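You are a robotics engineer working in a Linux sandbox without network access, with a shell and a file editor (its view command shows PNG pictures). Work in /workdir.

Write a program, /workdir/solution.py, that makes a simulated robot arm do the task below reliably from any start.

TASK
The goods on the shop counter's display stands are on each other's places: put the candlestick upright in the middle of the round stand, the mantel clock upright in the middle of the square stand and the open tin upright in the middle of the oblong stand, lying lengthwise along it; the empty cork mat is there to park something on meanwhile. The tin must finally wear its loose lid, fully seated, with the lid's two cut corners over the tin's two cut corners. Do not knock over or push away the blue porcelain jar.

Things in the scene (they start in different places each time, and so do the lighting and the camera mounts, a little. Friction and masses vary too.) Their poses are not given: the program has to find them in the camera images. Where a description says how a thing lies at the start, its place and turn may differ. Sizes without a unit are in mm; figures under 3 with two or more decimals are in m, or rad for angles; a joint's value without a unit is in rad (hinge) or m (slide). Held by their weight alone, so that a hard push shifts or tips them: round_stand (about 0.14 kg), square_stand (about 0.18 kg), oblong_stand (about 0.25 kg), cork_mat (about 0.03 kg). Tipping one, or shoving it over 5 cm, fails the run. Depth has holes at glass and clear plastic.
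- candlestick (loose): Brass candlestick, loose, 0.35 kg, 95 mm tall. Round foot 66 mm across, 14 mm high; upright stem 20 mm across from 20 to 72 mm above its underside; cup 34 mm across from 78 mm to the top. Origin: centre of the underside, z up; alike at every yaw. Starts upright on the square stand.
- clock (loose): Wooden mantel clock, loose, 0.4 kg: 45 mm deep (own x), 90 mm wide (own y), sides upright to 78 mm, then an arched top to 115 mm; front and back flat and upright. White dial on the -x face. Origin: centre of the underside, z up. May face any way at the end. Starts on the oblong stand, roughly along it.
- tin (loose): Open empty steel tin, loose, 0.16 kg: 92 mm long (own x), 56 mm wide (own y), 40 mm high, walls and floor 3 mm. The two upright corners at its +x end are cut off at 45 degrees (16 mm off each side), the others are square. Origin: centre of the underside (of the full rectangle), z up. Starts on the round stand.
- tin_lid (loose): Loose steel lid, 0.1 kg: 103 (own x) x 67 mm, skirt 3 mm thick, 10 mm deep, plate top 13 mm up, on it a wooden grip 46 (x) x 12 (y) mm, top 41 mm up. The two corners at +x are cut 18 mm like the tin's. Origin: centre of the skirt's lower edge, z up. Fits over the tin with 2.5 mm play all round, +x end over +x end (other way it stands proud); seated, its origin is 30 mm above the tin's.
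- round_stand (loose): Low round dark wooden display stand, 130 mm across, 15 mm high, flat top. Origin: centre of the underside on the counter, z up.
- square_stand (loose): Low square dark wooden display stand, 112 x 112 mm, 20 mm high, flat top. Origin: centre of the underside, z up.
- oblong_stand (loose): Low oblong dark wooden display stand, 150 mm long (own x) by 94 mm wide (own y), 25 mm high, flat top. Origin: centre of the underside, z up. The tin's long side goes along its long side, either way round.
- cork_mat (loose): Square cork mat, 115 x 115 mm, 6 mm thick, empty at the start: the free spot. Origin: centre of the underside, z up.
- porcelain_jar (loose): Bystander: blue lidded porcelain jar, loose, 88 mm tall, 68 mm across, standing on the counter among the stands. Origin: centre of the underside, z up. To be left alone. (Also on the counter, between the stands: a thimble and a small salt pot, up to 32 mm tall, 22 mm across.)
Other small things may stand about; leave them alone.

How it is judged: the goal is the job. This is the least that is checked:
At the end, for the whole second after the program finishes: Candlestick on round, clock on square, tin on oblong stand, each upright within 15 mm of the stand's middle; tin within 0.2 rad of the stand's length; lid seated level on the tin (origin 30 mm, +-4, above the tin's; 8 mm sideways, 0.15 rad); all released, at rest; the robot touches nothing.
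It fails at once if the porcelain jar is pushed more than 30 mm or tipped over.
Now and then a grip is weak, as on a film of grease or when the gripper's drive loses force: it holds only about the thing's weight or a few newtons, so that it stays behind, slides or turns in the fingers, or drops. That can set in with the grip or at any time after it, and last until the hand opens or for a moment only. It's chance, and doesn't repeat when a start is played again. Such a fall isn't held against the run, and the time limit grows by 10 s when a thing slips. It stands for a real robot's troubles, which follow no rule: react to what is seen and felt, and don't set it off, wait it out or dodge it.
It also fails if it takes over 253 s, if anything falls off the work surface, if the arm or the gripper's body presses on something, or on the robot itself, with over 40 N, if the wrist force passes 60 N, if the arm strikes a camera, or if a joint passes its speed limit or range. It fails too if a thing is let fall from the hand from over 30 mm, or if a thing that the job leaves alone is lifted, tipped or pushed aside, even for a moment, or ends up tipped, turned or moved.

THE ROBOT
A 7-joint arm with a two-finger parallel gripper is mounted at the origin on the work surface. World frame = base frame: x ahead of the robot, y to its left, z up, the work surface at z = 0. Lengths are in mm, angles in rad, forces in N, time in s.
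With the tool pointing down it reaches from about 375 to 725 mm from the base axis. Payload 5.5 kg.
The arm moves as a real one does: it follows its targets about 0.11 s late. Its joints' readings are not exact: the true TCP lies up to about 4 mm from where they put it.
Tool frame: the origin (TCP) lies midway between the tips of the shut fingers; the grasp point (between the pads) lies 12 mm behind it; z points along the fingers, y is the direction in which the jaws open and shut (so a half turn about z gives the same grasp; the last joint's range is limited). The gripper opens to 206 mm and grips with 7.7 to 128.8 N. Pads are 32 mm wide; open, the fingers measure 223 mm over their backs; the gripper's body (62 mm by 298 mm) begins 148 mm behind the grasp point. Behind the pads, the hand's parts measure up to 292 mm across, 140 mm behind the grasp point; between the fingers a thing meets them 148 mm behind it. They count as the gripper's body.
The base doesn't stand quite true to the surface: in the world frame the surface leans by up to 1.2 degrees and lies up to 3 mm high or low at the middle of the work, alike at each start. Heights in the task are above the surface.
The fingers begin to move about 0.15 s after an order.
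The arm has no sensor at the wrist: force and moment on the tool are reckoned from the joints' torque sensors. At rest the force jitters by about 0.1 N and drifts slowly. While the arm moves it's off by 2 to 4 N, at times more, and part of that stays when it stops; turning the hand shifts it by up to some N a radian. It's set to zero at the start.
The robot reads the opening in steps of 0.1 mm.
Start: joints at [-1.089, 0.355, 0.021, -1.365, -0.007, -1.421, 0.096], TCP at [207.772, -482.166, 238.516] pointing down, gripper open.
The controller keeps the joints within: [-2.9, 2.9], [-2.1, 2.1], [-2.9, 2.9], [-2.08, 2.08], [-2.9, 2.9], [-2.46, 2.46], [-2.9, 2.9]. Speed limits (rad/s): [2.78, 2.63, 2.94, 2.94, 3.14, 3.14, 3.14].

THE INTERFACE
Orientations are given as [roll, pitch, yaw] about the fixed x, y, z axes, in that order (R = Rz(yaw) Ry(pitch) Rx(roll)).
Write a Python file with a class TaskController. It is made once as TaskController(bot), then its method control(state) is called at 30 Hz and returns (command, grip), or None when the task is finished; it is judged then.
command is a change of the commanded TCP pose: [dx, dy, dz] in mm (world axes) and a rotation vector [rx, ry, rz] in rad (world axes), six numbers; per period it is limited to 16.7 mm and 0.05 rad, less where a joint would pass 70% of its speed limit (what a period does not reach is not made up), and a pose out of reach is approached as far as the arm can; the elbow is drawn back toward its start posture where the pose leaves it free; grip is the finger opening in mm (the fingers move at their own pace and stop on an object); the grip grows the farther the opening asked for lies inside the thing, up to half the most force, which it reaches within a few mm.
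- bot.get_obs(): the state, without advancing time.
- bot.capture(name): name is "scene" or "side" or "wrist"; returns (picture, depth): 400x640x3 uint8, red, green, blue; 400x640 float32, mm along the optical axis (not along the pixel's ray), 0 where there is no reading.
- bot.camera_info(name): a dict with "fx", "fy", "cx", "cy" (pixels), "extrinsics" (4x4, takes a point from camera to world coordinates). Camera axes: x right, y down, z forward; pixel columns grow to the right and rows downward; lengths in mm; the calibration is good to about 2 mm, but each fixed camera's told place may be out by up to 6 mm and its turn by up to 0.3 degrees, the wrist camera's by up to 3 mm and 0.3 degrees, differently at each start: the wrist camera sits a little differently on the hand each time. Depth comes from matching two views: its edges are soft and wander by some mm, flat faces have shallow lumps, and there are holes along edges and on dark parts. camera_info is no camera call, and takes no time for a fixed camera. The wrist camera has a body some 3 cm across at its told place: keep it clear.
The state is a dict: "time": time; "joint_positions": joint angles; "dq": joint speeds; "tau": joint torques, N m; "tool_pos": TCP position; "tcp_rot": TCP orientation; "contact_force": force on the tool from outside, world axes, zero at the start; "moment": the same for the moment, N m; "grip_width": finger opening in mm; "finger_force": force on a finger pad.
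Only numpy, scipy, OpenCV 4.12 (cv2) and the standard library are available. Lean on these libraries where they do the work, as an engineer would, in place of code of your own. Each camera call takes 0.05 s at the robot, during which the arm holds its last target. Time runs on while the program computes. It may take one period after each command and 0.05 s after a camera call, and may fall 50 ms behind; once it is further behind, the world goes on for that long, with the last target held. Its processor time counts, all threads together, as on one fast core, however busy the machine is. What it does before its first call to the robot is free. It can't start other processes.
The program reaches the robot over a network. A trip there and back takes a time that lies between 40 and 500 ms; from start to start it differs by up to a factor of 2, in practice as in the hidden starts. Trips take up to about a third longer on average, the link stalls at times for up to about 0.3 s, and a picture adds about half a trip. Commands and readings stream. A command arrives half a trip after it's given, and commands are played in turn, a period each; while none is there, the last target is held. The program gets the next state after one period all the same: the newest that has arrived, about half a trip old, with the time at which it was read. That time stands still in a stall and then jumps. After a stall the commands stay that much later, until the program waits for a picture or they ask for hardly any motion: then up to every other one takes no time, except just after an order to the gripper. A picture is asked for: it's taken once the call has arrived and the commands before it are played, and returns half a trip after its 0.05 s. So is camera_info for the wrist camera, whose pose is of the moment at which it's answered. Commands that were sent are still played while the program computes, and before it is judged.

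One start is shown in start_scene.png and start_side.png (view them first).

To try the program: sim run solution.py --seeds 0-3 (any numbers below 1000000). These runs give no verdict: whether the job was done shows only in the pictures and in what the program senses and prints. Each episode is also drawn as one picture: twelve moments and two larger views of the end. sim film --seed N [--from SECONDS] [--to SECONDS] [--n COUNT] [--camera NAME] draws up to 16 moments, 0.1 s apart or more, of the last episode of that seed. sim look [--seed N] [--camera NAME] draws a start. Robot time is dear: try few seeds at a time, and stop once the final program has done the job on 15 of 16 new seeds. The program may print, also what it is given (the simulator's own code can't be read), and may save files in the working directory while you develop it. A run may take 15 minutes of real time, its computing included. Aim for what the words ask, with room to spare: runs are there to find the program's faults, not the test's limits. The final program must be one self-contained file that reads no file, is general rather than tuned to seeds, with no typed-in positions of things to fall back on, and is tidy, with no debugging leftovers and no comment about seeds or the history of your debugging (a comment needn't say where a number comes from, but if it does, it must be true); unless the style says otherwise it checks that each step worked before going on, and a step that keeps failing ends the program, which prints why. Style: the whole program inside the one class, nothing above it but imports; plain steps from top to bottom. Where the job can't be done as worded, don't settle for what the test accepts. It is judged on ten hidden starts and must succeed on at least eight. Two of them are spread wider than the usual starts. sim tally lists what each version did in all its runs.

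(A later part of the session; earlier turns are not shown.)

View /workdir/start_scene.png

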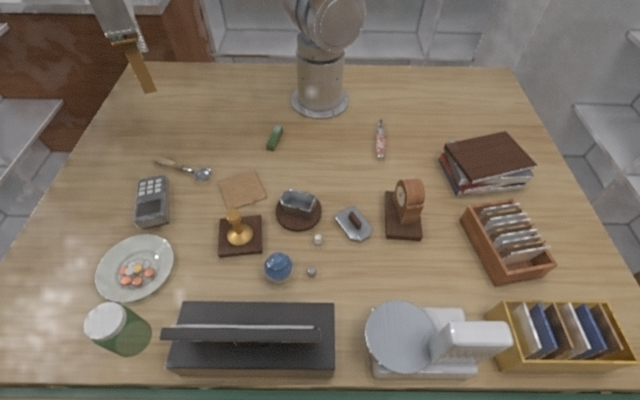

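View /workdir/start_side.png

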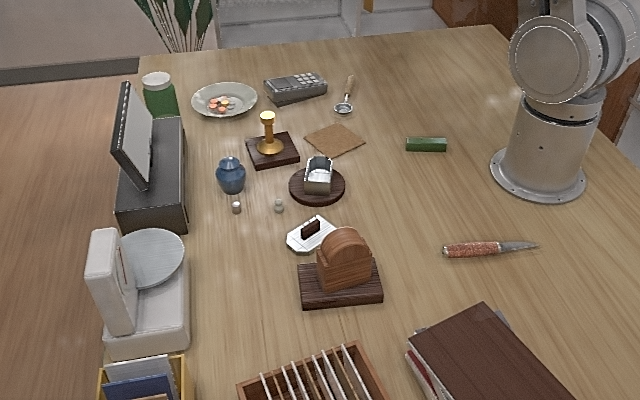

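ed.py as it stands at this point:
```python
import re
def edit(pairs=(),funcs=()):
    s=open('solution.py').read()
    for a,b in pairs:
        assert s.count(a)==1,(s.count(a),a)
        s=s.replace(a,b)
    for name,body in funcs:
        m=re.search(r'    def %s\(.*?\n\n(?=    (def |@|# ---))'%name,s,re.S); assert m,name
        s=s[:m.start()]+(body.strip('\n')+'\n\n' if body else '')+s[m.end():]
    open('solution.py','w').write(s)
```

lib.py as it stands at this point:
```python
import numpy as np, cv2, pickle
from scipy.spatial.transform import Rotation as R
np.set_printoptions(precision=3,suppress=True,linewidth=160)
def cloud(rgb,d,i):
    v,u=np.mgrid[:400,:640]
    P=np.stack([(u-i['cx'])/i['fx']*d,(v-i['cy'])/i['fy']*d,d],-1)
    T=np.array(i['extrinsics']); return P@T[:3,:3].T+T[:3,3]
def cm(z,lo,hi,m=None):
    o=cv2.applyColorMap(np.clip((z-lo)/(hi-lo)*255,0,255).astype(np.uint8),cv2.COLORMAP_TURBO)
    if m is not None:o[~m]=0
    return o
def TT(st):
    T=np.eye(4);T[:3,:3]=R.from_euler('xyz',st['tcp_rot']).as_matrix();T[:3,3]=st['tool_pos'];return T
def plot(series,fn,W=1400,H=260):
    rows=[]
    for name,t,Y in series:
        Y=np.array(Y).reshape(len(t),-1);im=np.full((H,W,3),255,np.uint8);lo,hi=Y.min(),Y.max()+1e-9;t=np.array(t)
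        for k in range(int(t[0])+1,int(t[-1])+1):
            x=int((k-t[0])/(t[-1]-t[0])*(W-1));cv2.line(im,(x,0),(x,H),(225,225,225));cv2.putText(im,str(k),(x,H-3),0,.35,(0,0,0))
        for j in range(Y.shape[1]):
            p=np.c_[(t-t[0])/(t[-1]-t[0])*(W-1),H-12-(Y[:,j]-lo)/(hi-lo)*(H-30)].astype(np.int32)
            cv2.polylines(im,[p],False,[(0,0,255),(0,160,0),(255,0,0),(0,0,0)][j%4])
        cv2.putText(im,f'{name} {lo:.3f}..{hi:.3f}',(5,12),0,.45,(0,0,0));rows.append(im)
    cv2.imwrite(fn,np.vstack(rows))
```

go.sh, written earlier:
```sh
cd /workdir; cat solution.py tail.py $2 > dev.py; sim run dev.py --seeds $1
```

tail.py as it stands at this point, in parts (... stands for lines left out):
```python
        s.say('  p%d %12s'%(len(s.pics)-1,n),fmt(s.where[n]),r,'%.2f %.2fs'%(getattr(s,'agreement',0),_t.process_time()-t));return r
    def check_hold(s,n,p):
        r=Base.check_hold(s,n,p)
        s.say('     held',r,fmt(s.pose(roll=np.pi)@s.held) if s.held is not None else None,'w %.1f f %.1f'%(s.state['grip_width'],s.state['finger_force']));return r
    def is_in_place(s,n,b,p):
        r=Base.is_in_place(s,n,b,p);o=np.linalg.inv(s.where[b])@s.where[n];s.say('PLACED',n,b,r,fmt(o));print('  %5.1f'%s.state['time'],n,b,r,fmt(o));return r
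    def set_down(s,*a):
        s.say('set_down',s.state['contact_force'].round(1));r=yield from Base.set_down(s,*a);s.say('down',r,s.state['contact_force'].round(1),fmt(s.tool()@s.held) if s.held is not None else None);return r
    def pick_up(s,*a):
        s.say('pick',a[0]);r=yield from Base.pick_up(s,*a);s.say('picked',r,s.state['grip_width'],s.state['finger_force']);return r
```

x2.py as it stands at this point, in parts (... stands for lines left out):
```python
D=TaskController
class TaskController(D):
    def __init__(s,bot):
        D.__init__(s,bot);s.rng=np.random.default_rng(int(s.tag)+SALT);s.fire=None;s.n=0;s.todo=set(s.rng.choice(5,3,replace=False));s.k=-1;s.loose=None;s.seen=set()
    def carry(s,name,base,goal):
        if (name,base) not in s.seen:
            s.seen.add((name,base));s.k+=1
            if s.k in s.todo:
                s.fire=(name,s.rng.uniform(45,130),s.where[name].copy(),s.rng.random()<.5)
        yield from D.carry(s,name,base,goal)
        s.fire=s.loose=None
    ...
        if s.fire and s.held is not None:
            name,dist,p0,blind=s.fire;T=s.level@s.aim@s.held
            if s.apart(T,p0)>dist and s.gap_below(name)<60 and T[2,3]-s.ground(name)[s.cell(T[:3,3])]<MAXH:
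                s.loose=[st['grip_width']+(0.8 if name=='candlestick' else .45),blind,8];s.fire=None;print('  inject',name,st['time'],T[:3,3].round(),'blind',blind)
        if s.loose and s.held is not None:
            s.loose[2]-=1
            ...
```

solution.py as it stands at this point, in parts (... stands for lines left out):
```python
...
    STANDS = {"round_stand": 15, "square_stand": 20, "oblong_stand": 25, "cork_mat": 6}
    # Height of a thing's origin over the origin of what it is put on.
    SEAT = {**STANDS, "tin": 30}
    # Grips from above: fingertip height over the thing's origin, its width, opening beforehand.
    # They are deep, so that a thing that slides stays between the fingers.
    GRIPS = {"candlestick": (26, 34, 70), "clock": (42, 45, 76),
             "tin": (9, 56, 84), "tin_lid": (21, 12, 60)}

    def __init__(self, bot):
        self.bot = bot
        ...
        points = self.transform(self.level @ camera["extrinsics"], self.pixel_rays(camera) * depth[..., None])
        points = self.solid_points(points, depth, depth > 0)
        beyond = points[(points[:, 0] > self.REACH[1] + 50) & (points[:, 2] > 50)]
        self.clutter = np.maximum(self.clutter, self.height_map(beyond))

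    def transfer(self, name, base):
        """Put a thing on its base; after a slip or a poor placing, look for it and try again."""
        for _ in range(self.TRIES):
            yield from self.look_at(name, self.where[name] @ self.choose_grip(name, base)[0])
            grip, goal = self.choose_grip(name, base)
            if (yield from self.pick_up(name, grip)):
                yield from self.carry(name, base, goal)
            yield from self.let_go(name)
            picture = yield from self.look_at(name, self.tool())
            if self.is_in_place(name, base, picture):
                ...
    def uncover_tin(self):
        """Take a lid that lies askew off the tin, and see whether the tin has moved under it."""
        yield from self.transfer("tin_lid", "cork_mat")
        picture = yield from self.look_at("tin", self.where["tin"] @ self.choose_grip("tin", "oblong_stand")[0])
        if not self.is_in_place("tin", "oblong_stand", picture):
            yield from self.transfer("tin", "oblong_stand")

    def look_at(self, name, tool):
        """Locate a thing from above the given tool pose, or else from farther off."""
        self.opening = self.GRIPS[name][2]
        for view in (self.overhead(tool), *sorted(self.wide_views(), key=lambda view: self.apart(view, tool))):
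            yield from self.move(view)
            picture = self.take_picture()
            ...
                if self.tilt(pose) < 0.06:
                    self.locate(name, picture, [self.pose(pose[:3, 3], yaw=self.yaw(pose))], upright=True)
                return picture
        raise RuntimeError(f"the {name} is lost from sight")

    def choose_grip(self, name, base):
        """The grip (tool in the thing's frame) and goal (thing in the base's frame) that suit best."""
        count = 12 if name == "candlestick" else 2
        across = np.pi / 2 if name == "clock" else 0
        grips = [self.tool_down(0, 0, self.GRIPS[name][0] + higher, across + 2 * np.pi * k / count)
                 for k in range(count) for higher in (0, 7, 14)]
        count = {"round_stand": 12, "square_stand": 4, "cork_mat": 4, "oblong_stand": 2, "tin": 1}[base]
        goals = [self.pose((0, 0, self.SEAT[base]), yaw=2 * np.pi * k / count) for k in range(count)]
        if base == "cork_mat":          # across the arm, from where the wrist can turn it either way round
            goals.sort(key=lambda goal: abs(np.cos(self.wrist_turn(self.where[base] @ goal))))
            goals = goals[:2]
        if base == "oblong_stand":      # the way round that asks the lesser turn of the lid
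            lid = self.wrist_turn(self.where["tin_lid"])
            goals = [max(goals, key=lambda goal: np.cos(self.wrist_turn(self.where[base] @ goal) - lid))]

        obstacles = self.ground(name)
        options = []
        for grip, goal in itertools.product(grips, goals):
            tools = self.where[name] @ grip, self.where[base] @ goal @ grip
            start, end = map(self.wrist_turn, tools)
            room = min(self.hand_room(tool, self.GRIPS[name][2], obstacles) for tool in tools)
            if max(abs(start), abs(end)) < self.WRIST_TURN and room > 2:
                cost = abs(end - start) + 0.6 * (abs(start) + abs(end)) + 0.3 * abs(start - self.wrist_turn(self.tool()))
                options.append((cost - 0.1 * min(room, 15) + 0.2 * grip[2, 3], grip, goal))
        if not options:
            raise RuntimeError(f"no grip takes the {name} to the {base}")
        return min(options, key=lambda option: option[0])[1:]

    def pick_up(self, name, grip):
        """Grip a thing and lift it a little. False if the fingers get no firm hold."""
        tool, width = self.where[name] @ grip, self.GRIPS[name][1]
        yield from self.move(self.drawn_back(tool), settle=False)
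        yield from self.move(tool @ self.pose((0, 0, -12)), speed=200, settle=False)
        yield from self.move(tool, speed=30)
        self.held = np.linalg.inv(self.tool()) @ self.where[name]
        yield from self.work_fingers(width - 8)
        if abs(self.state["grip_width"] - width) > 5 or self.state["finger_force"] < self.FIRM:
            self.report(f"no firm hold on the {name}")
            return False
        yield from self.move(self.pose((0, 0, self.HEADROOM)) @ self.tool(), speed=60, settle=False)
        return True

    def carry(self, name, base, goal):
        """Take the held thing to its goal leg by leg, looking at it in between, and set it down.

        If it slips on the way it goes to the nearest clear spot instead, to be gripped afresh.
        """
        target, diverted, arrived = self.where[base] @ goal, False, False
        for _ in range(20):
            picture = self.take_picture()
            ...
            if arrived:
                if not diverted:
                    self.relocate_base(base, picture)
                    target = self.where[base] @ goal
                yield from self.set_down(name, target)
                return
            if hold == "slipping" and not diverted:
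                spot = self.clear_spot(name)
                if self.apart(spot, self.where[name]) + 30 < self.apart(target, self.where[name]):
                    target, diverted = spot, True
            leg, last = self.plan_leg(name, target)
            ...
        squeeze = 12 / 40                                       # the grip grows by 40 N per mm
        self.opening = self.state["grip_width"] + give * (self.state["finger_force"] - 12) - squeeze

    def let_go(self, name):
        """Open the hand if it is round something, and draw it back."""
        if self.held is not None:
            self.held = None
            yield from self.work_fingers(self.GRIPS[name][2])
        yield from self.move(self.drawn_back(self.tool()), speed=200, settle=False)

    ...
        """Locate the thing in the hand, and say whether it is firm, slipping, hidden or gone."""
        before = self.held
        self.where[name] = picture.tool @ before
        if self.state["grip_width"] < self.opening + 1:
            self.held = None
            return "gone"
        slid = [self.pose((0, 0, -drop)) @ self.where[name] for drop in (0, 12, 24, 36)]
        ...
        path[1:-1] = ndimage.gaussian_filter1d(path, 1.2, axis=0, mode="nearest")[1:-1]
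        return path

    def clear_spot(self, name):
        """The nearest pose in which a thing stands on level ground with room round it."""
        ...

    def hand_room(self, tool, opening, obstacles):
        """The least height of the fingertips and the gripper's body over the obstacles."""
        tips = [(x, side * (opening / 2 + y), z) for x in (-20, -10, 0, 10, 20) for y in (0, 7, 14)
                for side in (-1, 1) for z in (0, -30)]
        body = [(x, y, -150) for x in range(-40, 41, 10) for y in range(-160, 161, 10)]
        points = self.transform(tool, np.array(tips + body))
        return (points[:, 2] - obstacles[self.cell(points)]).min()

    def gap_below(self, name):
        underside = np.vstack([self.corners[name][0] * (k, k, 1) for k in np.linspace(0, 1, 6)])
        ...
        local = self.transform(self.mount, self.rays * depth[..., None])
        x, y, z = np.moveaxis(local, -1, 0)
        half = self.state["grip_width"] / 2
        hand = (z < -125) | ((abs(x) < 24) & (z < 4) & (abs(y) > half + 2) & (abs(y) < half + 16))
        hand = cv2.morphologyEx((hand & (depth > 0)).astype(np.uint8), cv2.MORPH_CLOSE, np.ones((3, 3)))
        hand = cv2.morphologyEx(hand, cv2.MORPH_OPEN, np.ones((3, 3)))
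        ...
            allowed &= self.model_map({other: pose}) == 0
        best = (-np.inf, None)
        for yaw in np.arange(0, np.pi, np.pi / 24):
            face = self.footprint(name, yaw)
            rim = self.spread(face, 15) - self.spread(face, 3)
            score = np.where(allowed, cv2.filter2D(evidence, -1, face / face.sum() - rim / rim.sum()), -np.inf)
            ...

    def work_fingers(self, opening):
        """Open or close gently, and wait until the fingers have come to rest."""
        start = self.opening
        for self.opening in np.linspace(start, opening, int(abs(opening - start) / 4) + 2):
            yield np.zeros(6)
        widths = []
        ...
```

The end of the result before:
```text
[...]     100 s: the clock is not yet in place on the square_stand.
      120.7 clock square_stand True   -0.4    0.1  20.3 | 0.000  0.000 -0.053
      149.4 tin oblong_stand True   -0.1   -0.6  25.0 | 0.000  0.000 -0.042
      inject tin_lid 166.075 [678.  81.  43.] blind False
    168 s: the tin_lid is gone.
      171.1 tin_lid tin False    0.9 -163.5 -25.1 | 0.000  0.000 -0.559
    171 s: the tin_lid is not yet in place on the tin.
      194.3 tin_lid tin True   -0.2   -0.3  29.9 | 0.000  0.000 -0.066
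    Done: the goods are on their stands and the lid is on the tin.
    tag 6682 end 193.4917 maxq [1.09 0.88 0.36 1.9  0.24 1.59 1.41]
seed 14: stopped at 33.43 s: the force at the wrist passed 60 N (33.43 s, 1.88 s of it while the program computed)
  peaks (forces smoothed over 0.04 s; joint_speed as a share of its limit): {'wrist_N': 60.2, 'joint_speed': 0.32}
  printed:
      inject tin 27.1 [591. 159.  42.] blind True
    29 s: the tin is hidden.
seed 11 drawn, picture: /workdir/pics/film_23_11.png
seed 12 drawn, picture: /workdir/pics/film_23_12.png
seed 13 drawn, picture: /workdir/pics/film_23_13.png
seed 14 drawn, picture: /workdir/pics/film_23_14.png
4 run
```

```bash
cd /workdir; for f in d/r*.txt; do echo $f; grep -B7 -A3 -E "hidden" $f; done; tail -22 d/r3736.txt; sim film --seed 12 --from 115 --to 119.8 --n 6 --camera wrist; sim film --seed 14 --from 27 --to 33.4 --n 6 --camera side
```

View /workdir/pics/film_23_12.png

View /workdir/pics/film_23_14.png

View /workdir/pics/film_23_11.png

```text
d/r3736.txt
d/r4922.txt
 111.8 picked True 55.747 64.39763903617859
 112.5   p31          tin  569.0  198.9  23.2 | 0.002 -0.006  1.753 True 0.10 0.45s
 112.5      held firm    0.1    0.4  -9.7 | 0.003 -0.004  0.003 w 55.7 f 64.4
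 114.7   p32          tin  509.7  302.4  26.1 | 0.003  0.003  1.409 True 0.09 0.36s
 114.7      held firm    0.0    0.4  -9.7 | 0.005 -0.002  0.000 w 55.7 f 64.4
 116.6   p33          tin  394.4  277.4  35.2 |-0.001 -0.004  0.902 False 1.13 0.36s
 116.6   p33          tin  394.4  277.4  35.2 |-0.001 -0.004  0.902 False 0.66 1.26s
 116.6      held hidden    0.0    0.4  -9.7 | 0.005 -0.002  0.000 w 56.2 f 0.0
d/r6134.txt
  23.6 picked True 55.854 64.17071342468262
  24.7   p4          tin  564.6  249.5  32.3 | 0.001 -0.004  1.288 True 0.08 0.34s
  24.7      held firm   -0.4    0.2  -9.0 | 0.002 -0.002 -0.015 w 55.9 f 64.2
  26.8   p5          tin  591.8  169.8  42.5 | 0.001  0.004  1.337 True 0.09 0.25s
  26.8      held firm   -0.2    0.0  -9.0 |-0.000 -0.001 -0.013 w 55.9 f 64.2
  28.8   p6          tin  607.6   79.2  50.3 |-0.008 -0.006  1.389 False 0.84 0.35s
  28.8   p6          tin  607.6   79.2  50.3 |-0.008 -0.006  1.389 False 0.52 0.93s
  28.8      held hidden   -0.2    0.0  -9.0 |-0.000 -0.001 -0.013 w 56.3 f 0.0
d/r6682.txt
 103.1   p24 square_stand  523.0 -187.3   0.0 | 0.000  0.000  1.229 True 0.09 0.01s
 103.1 set_down [-0.1 -0.3 -3. ]
 105.6 down None [ 1.1  0.2 -2.1]  523.2 -187.8  21.5 |-0.002  0.000  1.261
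 111.1   p25        clock  524.7 -185.0  20.1 |-0.011 -0.023  1.241 True 0.12 0.07s
 111.1   p25        clock  523.3 -186.9  20.0 | 0.000  0.000  1.251 True 0.11 0.05s
 111.1   p25 square_stand  522.3 -187.8   0.0 | 0.000  0.000  1.232 True 0.09 0.02s
 111.1 PLACED clock square_stand True    1.2   -0.6  20.0 | 0.000  0.000  0.019
 115.4   p26          tin  374.5  236.8   5.8 | 0.009  0.005  1.748 True 0.27 0.12s
 115.4   p26          tin  374.7  237.0   5.8 | 0.000  0.000  1.747 True 0.28 0.02s
 115.4 pick tin
 120.7 picked True 55.854 64.0476644039154
 121.6   p27          tin  376.2  237.4  23.8 |-0.002 -0.001  1.804 True 0.08 0.33s
 121.6      held firm   -0.3    0.0  -8.9 |-0.001  0.004 -0.007 w 55.9 f 64.1
 123.8   p28          tin  491.8  267.2  45.3 |-0.017 -0.005  0.947 True 0.09 0.30s
 123.8      held slipping   -0.4   -0.3  -8.9 |-0.011  0.002 -0.015 w 55.9 f 32.7
 126.6   p29          tin  488.8  269.7   8.9 | 0.009  0.002  0.996 True 0.09 0.35s
 126.6      held slipping   -0.5   -0.1  -9.0 |-0.005  0.003  0.001 w 55.9 f 32.6
 126.6 set_down [ 1.2  1.8 -0.6]
 129.2 down None [ 1.2  1.3 -0.3]  489.4  269.7   1.9 |-0.000 -0.002  0.980
 134.6   p30          tin  488.1  269.8  -0.2 | 0.017  0.002  0.967 True 0.26 0.14s
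 134.6   p30          tin  488.5  269.5  -0.2 | 0.000  0.000  0.967 True 0.26 0.08s
 134.6 PLACED tin oblong_stand False -123.5   -2.2  -0.2 | 0.000  0.000  0.949
picture: /workdir/pics/part_2_12.png
picture: /workdir/pics/part_3_14.png
```

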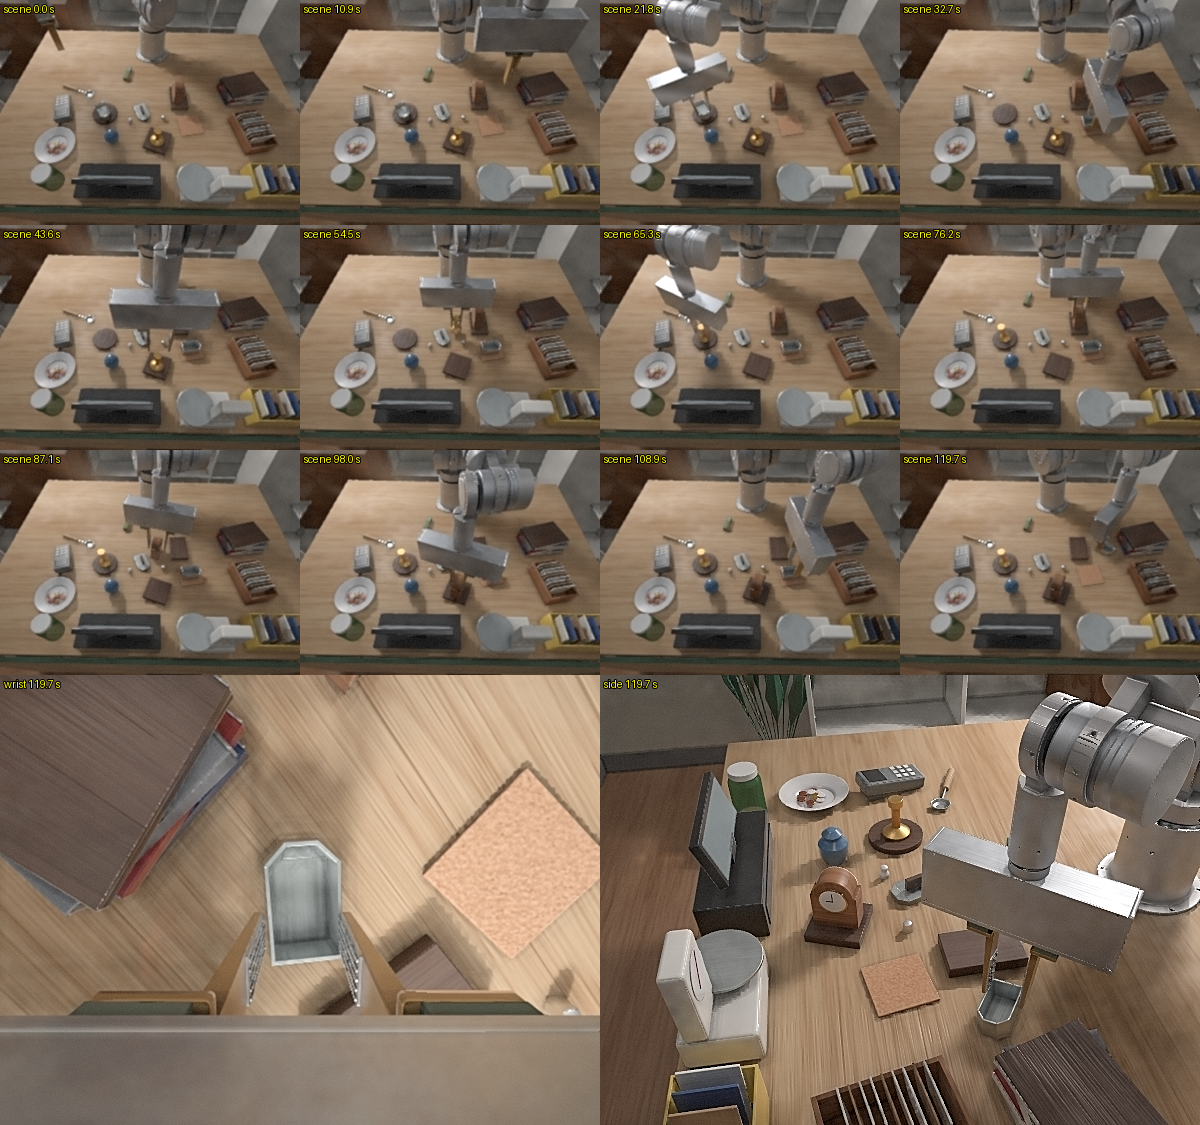

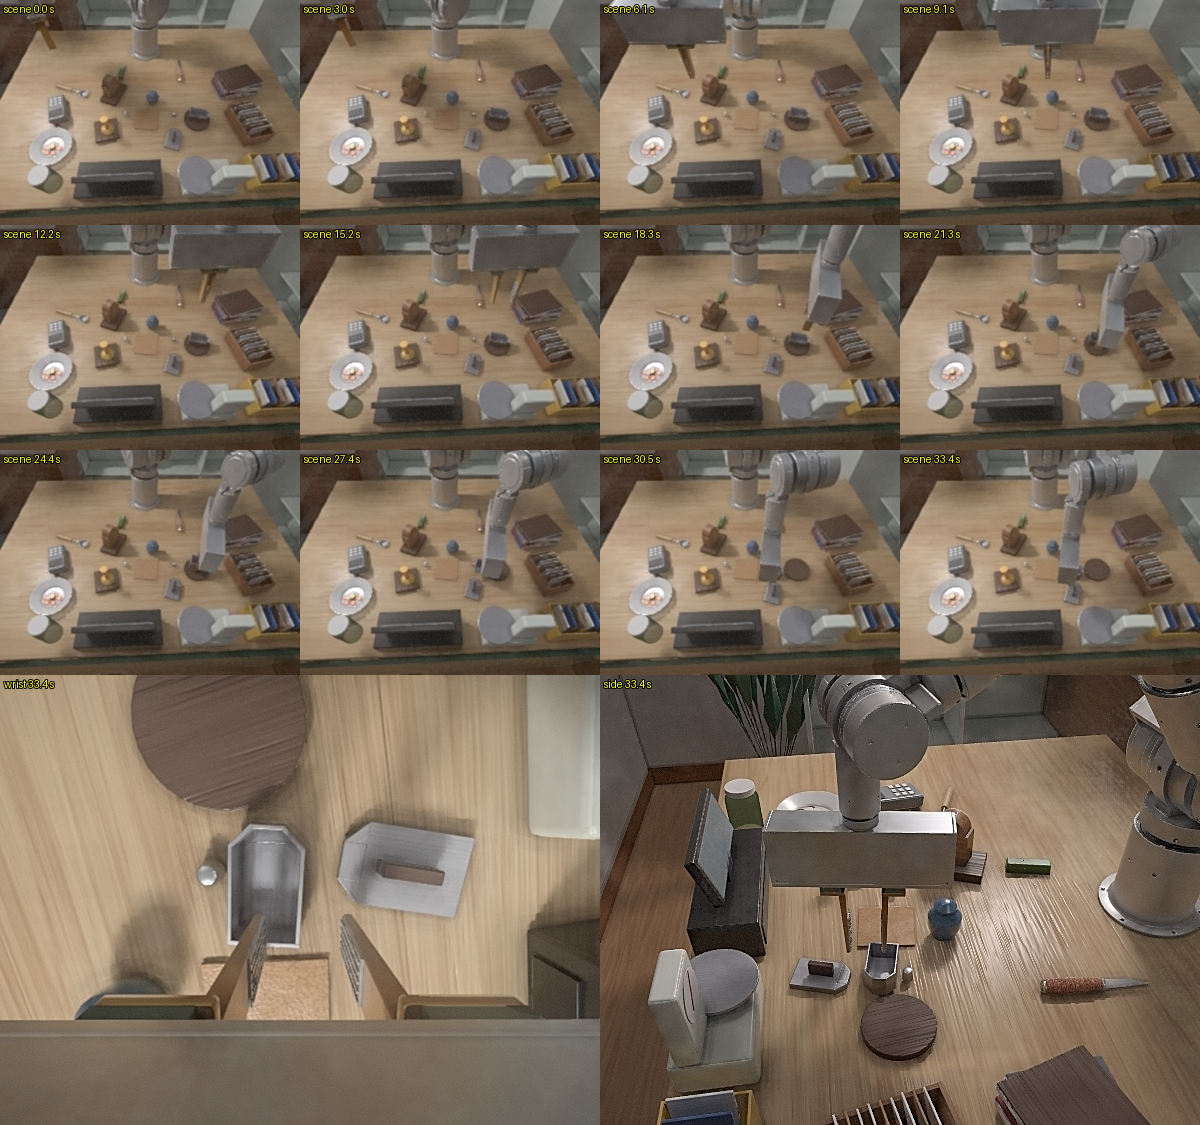

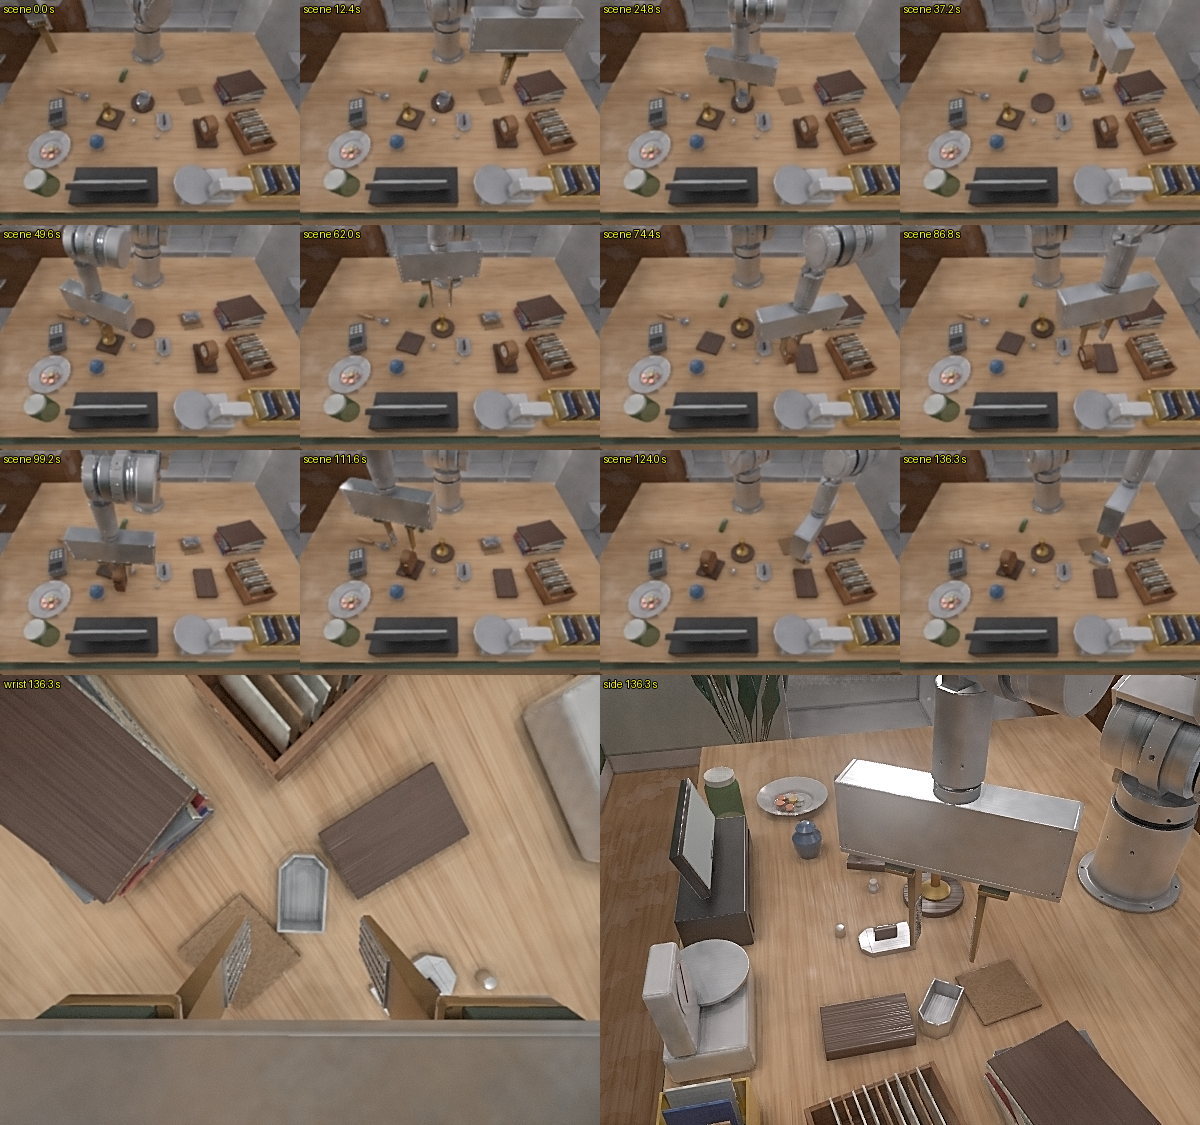

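```bash
cd /workdir; python3 - <<'E'
from ed import edit
edit(pairs=[
('''    # Grips from above: fingertip height over the thing's origin, its width, opening beforehand.
    # They are deep, so that a thing that slides stays between the fingers.
    GRIPS = {"candlestick": (26, 34, 70), "clock": (42, 45, 76),
             "tin": (9, 56, 84), "tin_lid": (21, 12, 60)}
''','''    # Fingertip height over a thing's origin: deep, so that one that slides stays between the fingers.
    TIPS = {"candlestick": 26, "clock": 42, "tin": 9, "tin_lid": 21}
    # Tool yaw in the thing's frame and the width between the jaws there; the usual grip comes first.
    JAWS = {"candlestick": [(k * np.pi / 6, 34) for k in range(6)], "clock": [(np.pi / 2, 45), (0, 90)],
            "tin": [(0, 56), (np.pi / 2, 92)], "tin_lid": [(0, 12)]}
'''),
('''self.choose_grip(name, base)[0])
            grip, goal = self.choose_grip(name, base)
''','''self.choose_grip(name, base).tool)
            grip = self.choose_grip(name, base)
'''),
('self.carry(name, base, goal)','self.carry(name, base, grip)'),
('yield from self.let_go(name)','yield from self.let_go(grip)'),
('"oblong_stand")[0])','"oblong_stand").tool)'),
('''        self.opening = self.GRIPS[name][2]
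''','''        self.opening = 84
'''),
('is lost from sight")','is out of sight or has fallen over")'),
('''        tool, width = self.where[name] @ grip, self.GRIPS[name][1]
''','''        tool, self.opening = self.where[name] @ grip.tool, grip.opening
'''),
('work_fingers(width - 8)','work_fingers(grip.width - 8)'),
('''["grip_width"] - width) > 5''','''["grip_width"] - grip.width) > 5'''),
('def carry(self, name, base, goal)','def carry(self, name, base, grip)'),
('self.where[base] @ goal, False, False','self.where[base] @ grip.goal, False, False'),
('''target = self.where[base] @ goal
''','''target = self.where[base] @ grip.goal
'''),
('self.clear_spot(name)\n','self.clear_spot(name, grip)\n'),
('def let_go(self, name)','def let_go(self, grip)'),
('work_fingers(self.GRIPS[name][2])','work_fingers(grip.opening)'),
('''        if self.state["grip_width"] < self.opening + 1:
''','''        if self.state["grip_width"] < self.opening + 1 or self.state["finger_force"] < 0.2:
'''),
('(abs(y) > half + 2)','(abs(y) > half - 2)'),
('''        start = self.opening
        for self.opening in np.linspace(start, opening, int(abs(opening - start) / 4) + 2):''','''        start = self.state["grip_width"]
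        for self.opening in np.linspace(start, opening, int(abs(opening - start) / 4) + 2):'''),
('''        self.clutter = np.maximum(self.clutter, self.height_map(beyond))''','''        self.clutter = self.spread(np.maximum(self.clutter, self.height_map(beyond)), 3)'''),
('face = self.footprint(name, yaw)','face = self.footprint(self.corners[name][0], yaw)'),
('''        tips = [(x, side * (opening / 2 + y), z) for x in (-20, -10, 0, 10, 20) for y in (0, 7, 14)
                for side in (-1, 1) for z in (0, -30)]
        body = [(x, y, -150) for x in range(-40, 41, 10) for y in range(-160, 161, 10)]
        points = self.transform(tool, np.array(tips + body))
        return (points[:, 2] - obstacles[self.cell(points)]).min()
''','''        body = np.mgrid[-40:41:10, -160:161:10, -150:-149].reshape(3, -1).T
        points = self.transform(tool, np.vstack([self.fingers(opening), body]))
        return (points[:, 2] - obstacles[self.cell(points)]).min()

    @staticmethod
    def fingers(opening):
        """Points that fill the ends of the fingers, in the tool frame."""
        finger = np.mgrid[-18:19:6, 0:13:4, -60:1:30].reshape(3, -1).T + (0, opening / 2, 0)
        return np.vstack([finger, finger * (1, -1, 1)])
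'''),
],funcs=[
('choose_grip','''
    def choose_grip(self, name, base):
        """The handiest grip that has room at both ends of the transfer and keeps the wrist in range.

        Its tool pose is in the thing's frame, and its goal is the thing's pose in the base's frame.
        """
        if self.tilt(self.where[name]) > 0.7:
            raise RuntimeError(f"the {name} has fallen over")
        options = []
        for (yaw, width), flip, higher, along, spare in itertools.product(
                self.JAWS[name], (0, np.pi), (0, 7, 14), (0, -20, 20) if name == "tin" else (0,), (30, 16)):
            tool = self.tool_down(0, 0, self.TIPS[name] + higher, yaw + flip) @ self.pose((along, 0, 0))
            start = self.wrist_turn(self.where[name] @ tool)
            awkward = 2 * (width > self.JAWS[name][0][1]) + 0.3 * higher + 0.2 * abs(along) + 3 * (spare < 30)
            awkward += 0.6 * abs(start) + 0.3 * abs(start - self.wrist_turn(self.tool()))
            for goal, penalty in self.goals(name, base):
                end = self.wrist_turn(self.where[base] @ goal @ tool)
                if max(abs(start), abs(end)) < self.WRIST_TURN:
                    options.append(SimpleNamespace(tool=tool, width=width, opening=width + spare, goal=goal,
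                                                   cost=awkward + penalty + 0.6 * abs(end) + abs(end - start)))
        options.sort(key=lambda grip: grip.cost)
        ground = self.ground(name)
        for obstacles in (self.spread(ground, 6), ground):
            for grip in options:
                if all(self.hand_room(pose @ grip.tool, grip.opening, obstacles) > 4
                       for pose in (self.where[name], self.where[base] @ grip.goal)):
                    return grip
        raise RuntimeError(f"no grip takes the {name} to the {base}")

    def goals(self, base):
        """The poses a thing may take on a base, each with a penalty for what it asks of the wrist later."""
        count = {"round_stand": 12, "square_stand": 4, "cork_mat": 4, "oblong_stand": 2, "tin": 1}[base]
        goals = []
        for k in range(count):
            goal = self.pose((0, 0, self.SEAT[base]), yaw=2 * np.pi * k / count)
            turn = self.wrist_turn(self.where[base] @ goal)
            along_arm = base == "cork_mat" and abs(np.cos(turn)) > 0.75
            against_lid = base == "oblong_stand" and np.cos(turn - self.wrist_turn(self.where["tin_lid"])) < -0.3
            goals.append((goal, 20 * (along_arm or against_lid)))
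        return goals
'''.replace("self.goals(name, base):","goals:").replace("        options = []\n","        options, goals, present = [], self.goals(base), self.wrist_turn(self.tool())\n").replace("start - self.wrist_turn(self.tool())","start - present")),
('clear_spot','''
    def clear_spot(self, name, grip):
        """The nearest pose in which the held thing stands on level ground, with room for the open fingers."""
        ground, yaw, underside = self.ground(name), self.yaw(self.where[name]), self.corners[name][0]
        with_fingers = np.vstack([underside, self.transform(grip.tool, self.fingers(grip.opening))])
        sole, surround = (self.spread(self.footprint(points, yaw), margin).astype(np.uint8)
                          for points, margin in ((underside, 3), (with_fingers, 12)))
        lowest = cv2.erode(ground, sole)
        clear = (cv2.dilate(ground, surround) == lowest) & (lowest <= max(self.STANDS.values()))
        clear &= (self.clutter == 0) & self.within_reach(15)
        spots = np.column_stack([self.cell_centres()[clear], lowest[clear]])
        return self.pose(spots[np.linalg.norm(spots[:, :2] - self.where[name][:2, 3], axis=1).argmin()], yaw=yaw)
'''),
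('footprint','''
    def footprint(self, points, yaw):
        """The outline of some points as a small map with their origin in the middle."""
        outline = self.transform(self.pose(yaw=yaw), points)[:, 1::-1] / self.CELL + 35
        return cv2.fillConvexPoly(np.zeros((71, 71), np.float32), cv2.convexHull(np.rint(outline).astype(np.int32)), 1)
'''),
])
s=open('tail.py').read()
s=s.replace("        s.say('     held'","        if r=='hidden': pickle.dump((s.log,s.pics,s.clutter,s.mount,s.camera),open('d/r%s.pkl'%s.tag,'wb'))\n        s.say('     held'")
s=s.replace("s.say('pick',a[0])","s.say('pick',a[0],fmt(a[1].tool),a[1].width,a[1].opening)")
open('tail.py','w').write(s)
s=open('x2.py').read()
s=s.replace("s.todo=set(s.rng.choice(5,3,replace=False))","s.todo={1,int(s.rng.choice([0,3])),int(s.rng.choice([2,4]))}").replace("(0.8 if name=='candlestick' else .45)","(1.6 if name=='candlestick' else .8)").replace("uniform(45,130)","uniform(25,90)")
open('x2.py','w').write(s)
E
rm d/r*; sh go.sh 11-14 x2.py
```

```text
seed 11: ran (68.62 s, 3.62 s of it while the program computed)
  peaks (forces smoothed over 0.04 s; joint_speed as a share of its limit): {'wrist_N': 6.8, 'joint_speed': 0.26}
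  printed:
       39.1 tin cork_mat True    0.2   -1.3   5.8 | 0.000  0.000  1.561
      inject candlestick 50.2417 [ 486. -156.   38.] blind False
    52 s: the candlestick is gone.
    Giving up: the candlestick is out of sight or has fallen over
    tag 3736 end 65.725 maxq [1.09 0.61 0.43 2.04 0.22 1.53 1.12]
seed 12: ran (65.05 s, 4.16 s of it while the program computed)
  peaks (forces smoothed over 0.04 s; joint_speed as a share of its limit): {'wrist_N': 5.12, 'joint_speed': 0.34}
  printed:
       39.1 tin cork_mat True   -1.1   -1.2   5.8 | 0.000  0.000  1.558
      inject candlestick 49.2667 [607.  -6.  38.] blind True
    50 s: the candlestick is slipping.
    Giving up: the candlestick is out of sight or has fallen over
    tag 4922 end 62.55 maxq [1.09 0.8  0.34 2.   0.12 1.55 1.31]
seed 13: stopped at 218.64 s: the program stopped with an error, or used up its computing time (218.64 s, 6.88 s of it while the program computed)
  peaks (forces smoothed over 0.04 s; joint_speed as a share of its limit): {'wrist_N': 11.65, 'joint_speed': 0.76}
  printed:
    Traceback (most recent call last):
      File "/workdir/dev.py", line 761, in control
        r=D.control(s,st)
      File "/workdir/dev.py", line 730, in control
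        pickle.dump((s.log,s.pics,getattr(s,'clutter',None),s.mount,s.camera),open('d/r%s.pkl'%tag,'wb'))
        ~~~~~~~~~~~^^^^^^^^^^^^^^^^^^^^^^^^^^^^^^^^^^^^^^^^^^^^^^^^^^^^^^^^^^^^^^^^^^^^^^^^^^^^^^^^^^^^^^
    OSError: [Errno 27] File too large
      inject tin 24.7167 [671. -32.  33.] blind False
    26 s: the tin is slipping.
       37.6 tin cork_mat False  265.6  105.2  15.0 | 0.000  0.000 -0.324
    38 s: the tin is not yet in place on the cork_mat.
       61.0 tin cork_mat True   -0.7    0.3   6.1 | 0.000  0.000 -1.561
      inject candlestick 71.6167 [599.  55.  38.] blind False
    73 s: the candlestick is slipping.
       77.9 candlestick round_stand False  -88.6   75.8  10.7 | 0.098  0.309 -0.110
    78 s: the candlestick is not yet in place on the round_stand.
      103.2 candlestick round_stand True   -0.6   -0.2  15.9 | 0.000  0.000 -0.000
      127.1 clock square_stand True    0.4    0.2  20.4 | 0.000  0.000 -0.015
    136 s: the tin is slipping.
    139 s: the tin is slipping.
      146.0 tin oblong_stand False -312.4 -316.4   5.7 | 0.000  0.000 -1.849
    146 s: the tin is not yet in place on the oblong_stand.
      172.7 tin oblong_stand True    0.2    0.1  24.9 | 0.000  0.000 -0.009
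      inject tin_lid 184.675 [ 667. -168.   28.] blind True
    186 s: the tin_lid is gone.
      189.6 tin_lid tin False  -72.3 -401.0 -25.0 | 0.000  0.000 -0.962
    190 s: the tin_lid is not yet in place on the tin.
      218.4 tin_lid tin True   -1.6   -0.7  30.1 | 0.000  0.000  0.000
    Done: the goods are on their stands and the lid is on the tin.
    tag 6682 end 217.45 maxq [1.09 1.08 0.68 1.91 0.43 2.15 1.36]
seed 14: ran (194.07 s, 5.15 s of it while the program computed)
  peaks (forces smoothed over 0.04 s; joint_speed as a share of its limit): {'wrist_N': 15.1, 'joint_speed': 0.74}
  printed:
      inject tin 25.6 [585. 219.  36.] blind True
    27 s: the tin is gone.
       30.9 tin cork_mat False  175.0  -12.6  10.6 | 0.097 -0.182 -0.070
    31 s: the tin is not yet in place on the cork_mat.
       55.5 tin cork_mat True   -1.9   -0.6   5.6 | 0.000  0.000 -0.022
      inject candlestick 65.475 [ 627. -131.   38.] blind True
    67 s: the candlestick is slipping.
       71.5 candlestick round_stand False   59.5 -343.5   0.9 | 0.000  0.000  0.107
    72 s: the candlestick is not yet in place on the round_stand.
       97.0 candlestick round_stand True   -0.9   -1.1  16.0 | 0.000  0.000  0.524
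      inject clock 108.2167 [ 472. -188.   43.] blind False
    109 s: the clock is slipping.
      114.5 clock square_stand False -141.2   35.9  21.5 | 0.495 -0.017  1.164
    115 s: the clock is not yet in place on the square_stand.
      140.2 clock square_stand True   -1.3   -0.5  20.2 | 0.000  0.000  1.577
      164.3 tin oblong_stand True    1.4    0.1  25.1 | 0.000  0.000 -0.009
      192.3 tin_lid tin True    0.3    0.1  29.8 | 0.000  0.000  0.011
    Done: the goods are on their stands and the lid is on the tin.
    tag 6134 end 191.45 maxq [1.09 1.13 0.62 1.97 0.54 2.28 1.72]
seed 11 drawn, picture: /workdir/pics/film_27_11.png
seed 12 drawn, picture: /workdir/pics/film_27_12.png
seed 13 drawn, picture: /workdir/pics/film_27_13.png
seed 14 drawn, picture: /workdir/pics/film_27_14.png
4 run
```

View /workdir/pics/film_27_11.png

View /workdir/pics/film_27_12.png

```bash
cd /workdir; tail -14 d/r3736.txt; tail -12 d/r4922.txt; python3 -c "
from lib import *
log=pickle.load(open('d/r6134.pkl','rb'))[0]
dq=np.array([l[0]['dq'] for l in log]);t=np.array([l[0]['time'] for l in log])
for k in np.nonzero(abs(dq).max(1)>1.3)[0][::3]:print(t[k],dq[k],log[k][0]['joint_positions'],log[k][0]['tool_pos'])
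"
```

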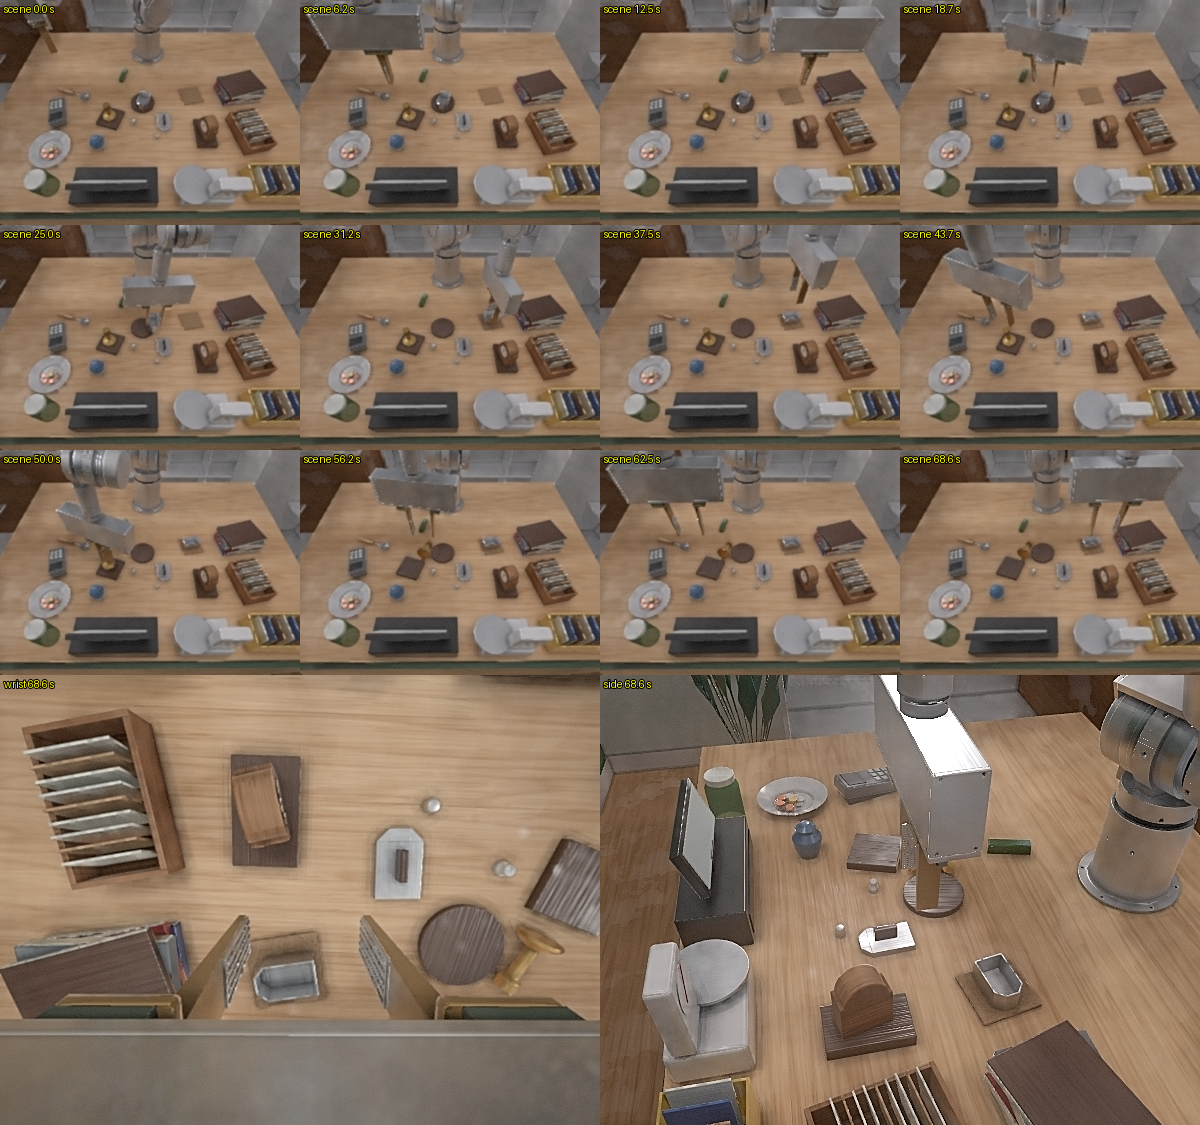

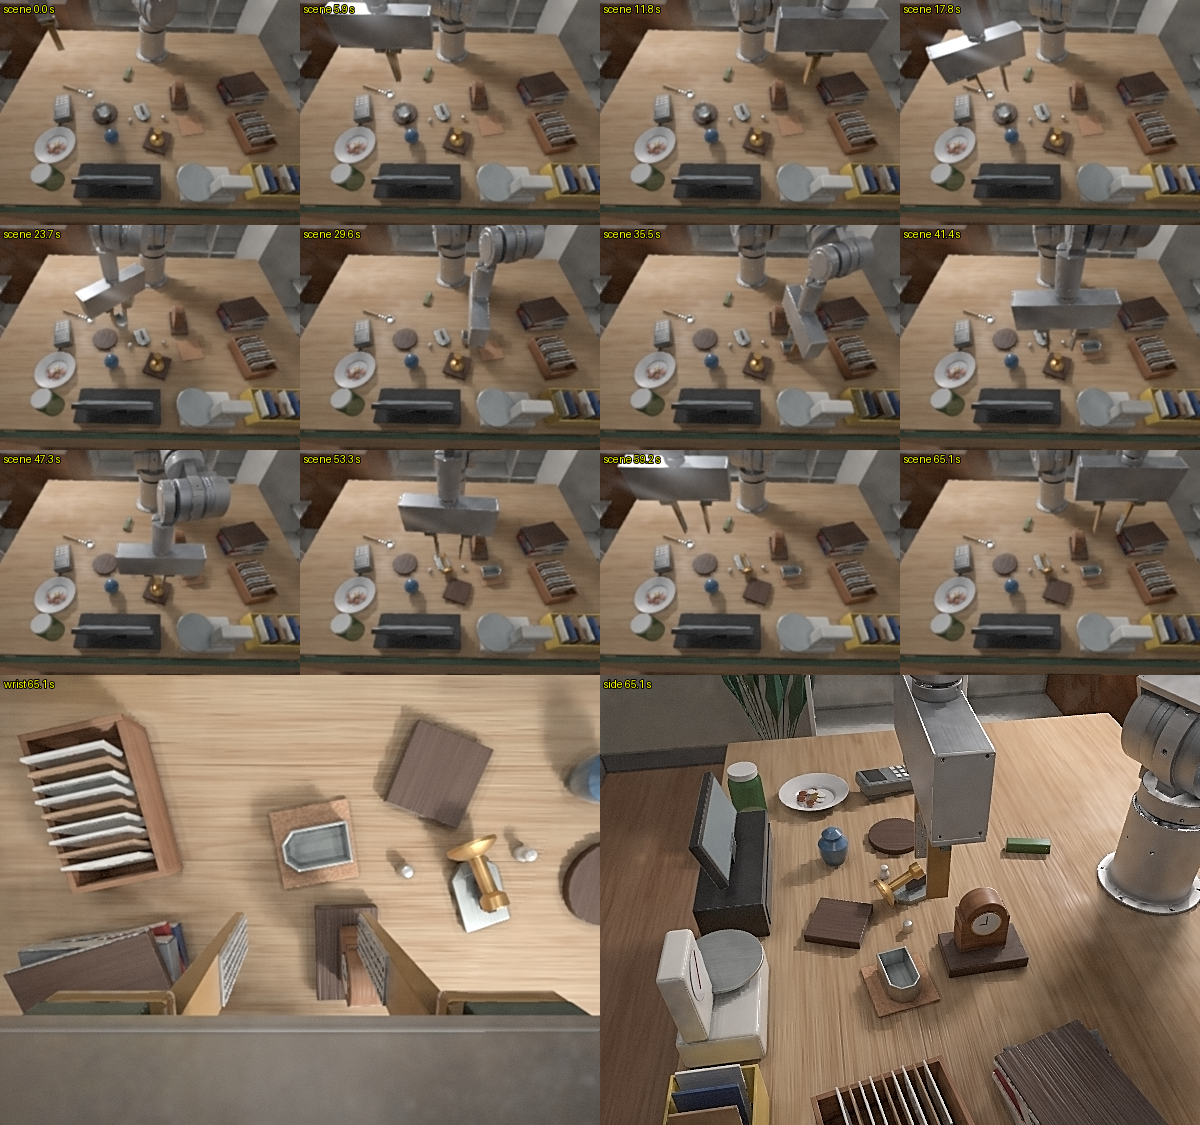

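```text
  43.7   p9  candlestick  517.8 -192.1  20.7 | 0.000  0.000 -0.000 True 0.14 0.03s
  43.7 pick candlestick    0.0    0.0  26.0 | 3.142  0.000 -0.524 34 64
  48.8 picked True 31.779000000000003 64.39984205256508
  49.8   p10  candlestick  519.5 -193.1  38.9 |-0.006 -0.008  0.034 True 0.10 0.13s
  49.8      held firm    0.0    0.3 -26.4 |-0.006 -0.003  0.490 w 31.8 f 64.4
  51.8      held gone None w 26.0 f 0.0
  55.3   p12  candlestick  448.6 -109.0  39.4 | 0.002  0.003  0.284 False 1.17 0.08s
  55.3   p12  candlestick  448.6 -109.0  39.4 | 0.002  0.003  0.284 False 0.59 0.49s
  58.7   p13  candlestick  448.6 -109.0  39.4 | 0.002  0.003  0.284 False 0.37 0.12s
  58.7   p13  candlestick  448.6 -109.0  39.4 | 0.002  0.003  0.284 False 0.20 0.56s
  62.0   p14  candlestick  448.6 -109.0  39.4 | 0.002  0.003  0.284 False 0.84 0.08s
  62.0   p14  candlestick  448.6 -109.0  39.4 | 0.002  0.003  0.284 False 0.61 0.43s
  66.7   p15  candlestick  448.6 -109.0  39.4 | 0.002  0.003  0.284 False 1.68 0.08s
  66.7   p15  candlestick  448.6 -109.0  39.4 | 0.002  0.003  0.284 False 0.74 0.49s
  48.5   p12  candlestick  670.2   29.1  38.7 |-0.005 -0.010 -0.005 True 0.10 0.14s
  48.5      held firm    0.3   -0.7 -27.0 |-0.006 -0.005 -0.004 w 31.8 f 64.4
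  50.3   p13  candlestick  599.3   -6.1  20.8 | 0.045 -0.133 -0.071 True 0.11 0.28s
  50.3      held slipping   17.9    4.2 -53.5 | 0.040 -0.142 -0.003 w 33.4 f 0.6
  54.0   p14  candlestick  599.3   -6.1  20.8 | 0.045 -0.133 -0.071 False 0.51 0.08s
  54.0   p14  candlestick  599.3   -6.1  20.8 | 0.045 -0.133 -0.071 False 0.65 0.50s
  56.8   p15  candlestick  599.3   -6.1  20.8 | 0.045 -0.133 -0.071 False 0.40 0.08s
  56.8   p15  candlestick  599.3   -6.1  20.8 | 0.045 -0.133 -0.071 False 0.71 0.46s
  59.5   p16  candlestick  599.3   -6.1  20.8 | 0.045 -0.133 -0.071 False 1.24 0.10s
  59.5   p16  candlestick  599.3   -6.1  20.8 | 0.045 -0.133 -0.071 False 0.84 0.48s
  63.2   p17  candlestick  599.3   -6.1  20.8 | 0.045 -0.133 -0.071 False 0.59 0.08s
  63.2   p17  candlestick  599.3   -6.1  20.8 | 0.045 -0.133 -0.071 False 0.65 0.47s
117.7167 [-0.129  0.856  0.396  1.377 -0.267 -1.226  0.228] [-0.324  0.545  0.062 -1.253 -0.033 -1.464 -0.062] [ 507.929 -200.734  174.331]
117.825 [-0.135  1.235  0.592  2.039 -0.447 -1.704  0.246] [-0.34   0.66   0.116 -1.066 -0.073 -1.631 -0.035] [ 518.036 -203.545  175.269]
117.9167 [-0.067  1.271  0.644  2.165 -0.531 -1.649  0.177] [-0.349  0.777  0.173 -0.87  -0.117 -1.785 -0.016] [ 532.577 -206.903  174.008]
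117.9917 [ 0.004  1.183  0.656  2.091 -0.627 -1.583  0.086] [-0.352  0.869  0.222 -0.71  -0.161 -1.907 -0.005] [ 541.668 -209.137  172.085]
118.0917 [ 0.067  1.047  0.708  2.035 -0.834 -1.458 -0.01 ] [-0.349  0.981  0.29  -0.505 -0.232 -2.059 -0.003] [ 547.376 -213.463  170.492]
118.1917 [ 0.142  0.865  1.132  1.95  -1.503 -1.266 -0.226] [-0.337  1.078  0.374 -0.302 -0.341 -2.198 -0.02 ] [ 550.055 -218.569  170.488]
118.725 [-0.152 -0.432 -0.643 -1.39   0.691  0.905  0.159] [-0.389  1.023  0.511 -0.471 -0.399 -2.125  0.045] [ 549.425 -207.486  154.063]
118.8167 [-0.114 -0.385 -0.485 -1.332  0.508  0.881  0.087] [-0.402  0.985  0.459 -0.599 -0.344 -2.042  0.056] [ 537.795 -207.643  141.472]
128.1583 [ 0.096 -1.146 -0.538 -1.847  0.366  1.507 -0.134] [-0.363  0.849  0.182 -1.06  -0.131 -1.624  0.007] [ 494.351 -198.313   70.618]
128.2583 [ 0.127 -0.988 -0.422 -1.481  0.289  1.443 -0.173] [-0.353  0.746  0.136 -1.221 -0.103 -1.499 -0.006] [ 478.919 -197.929   77.411]
128.375 [ 0.213 -1.079 -0.464 -1.645  0.299  1.688 -0.197] [-0.333  0.625  0.084 -1.403 -0.066 -1.305 -0.028] [ 481.177 -196.991   79.895]
```

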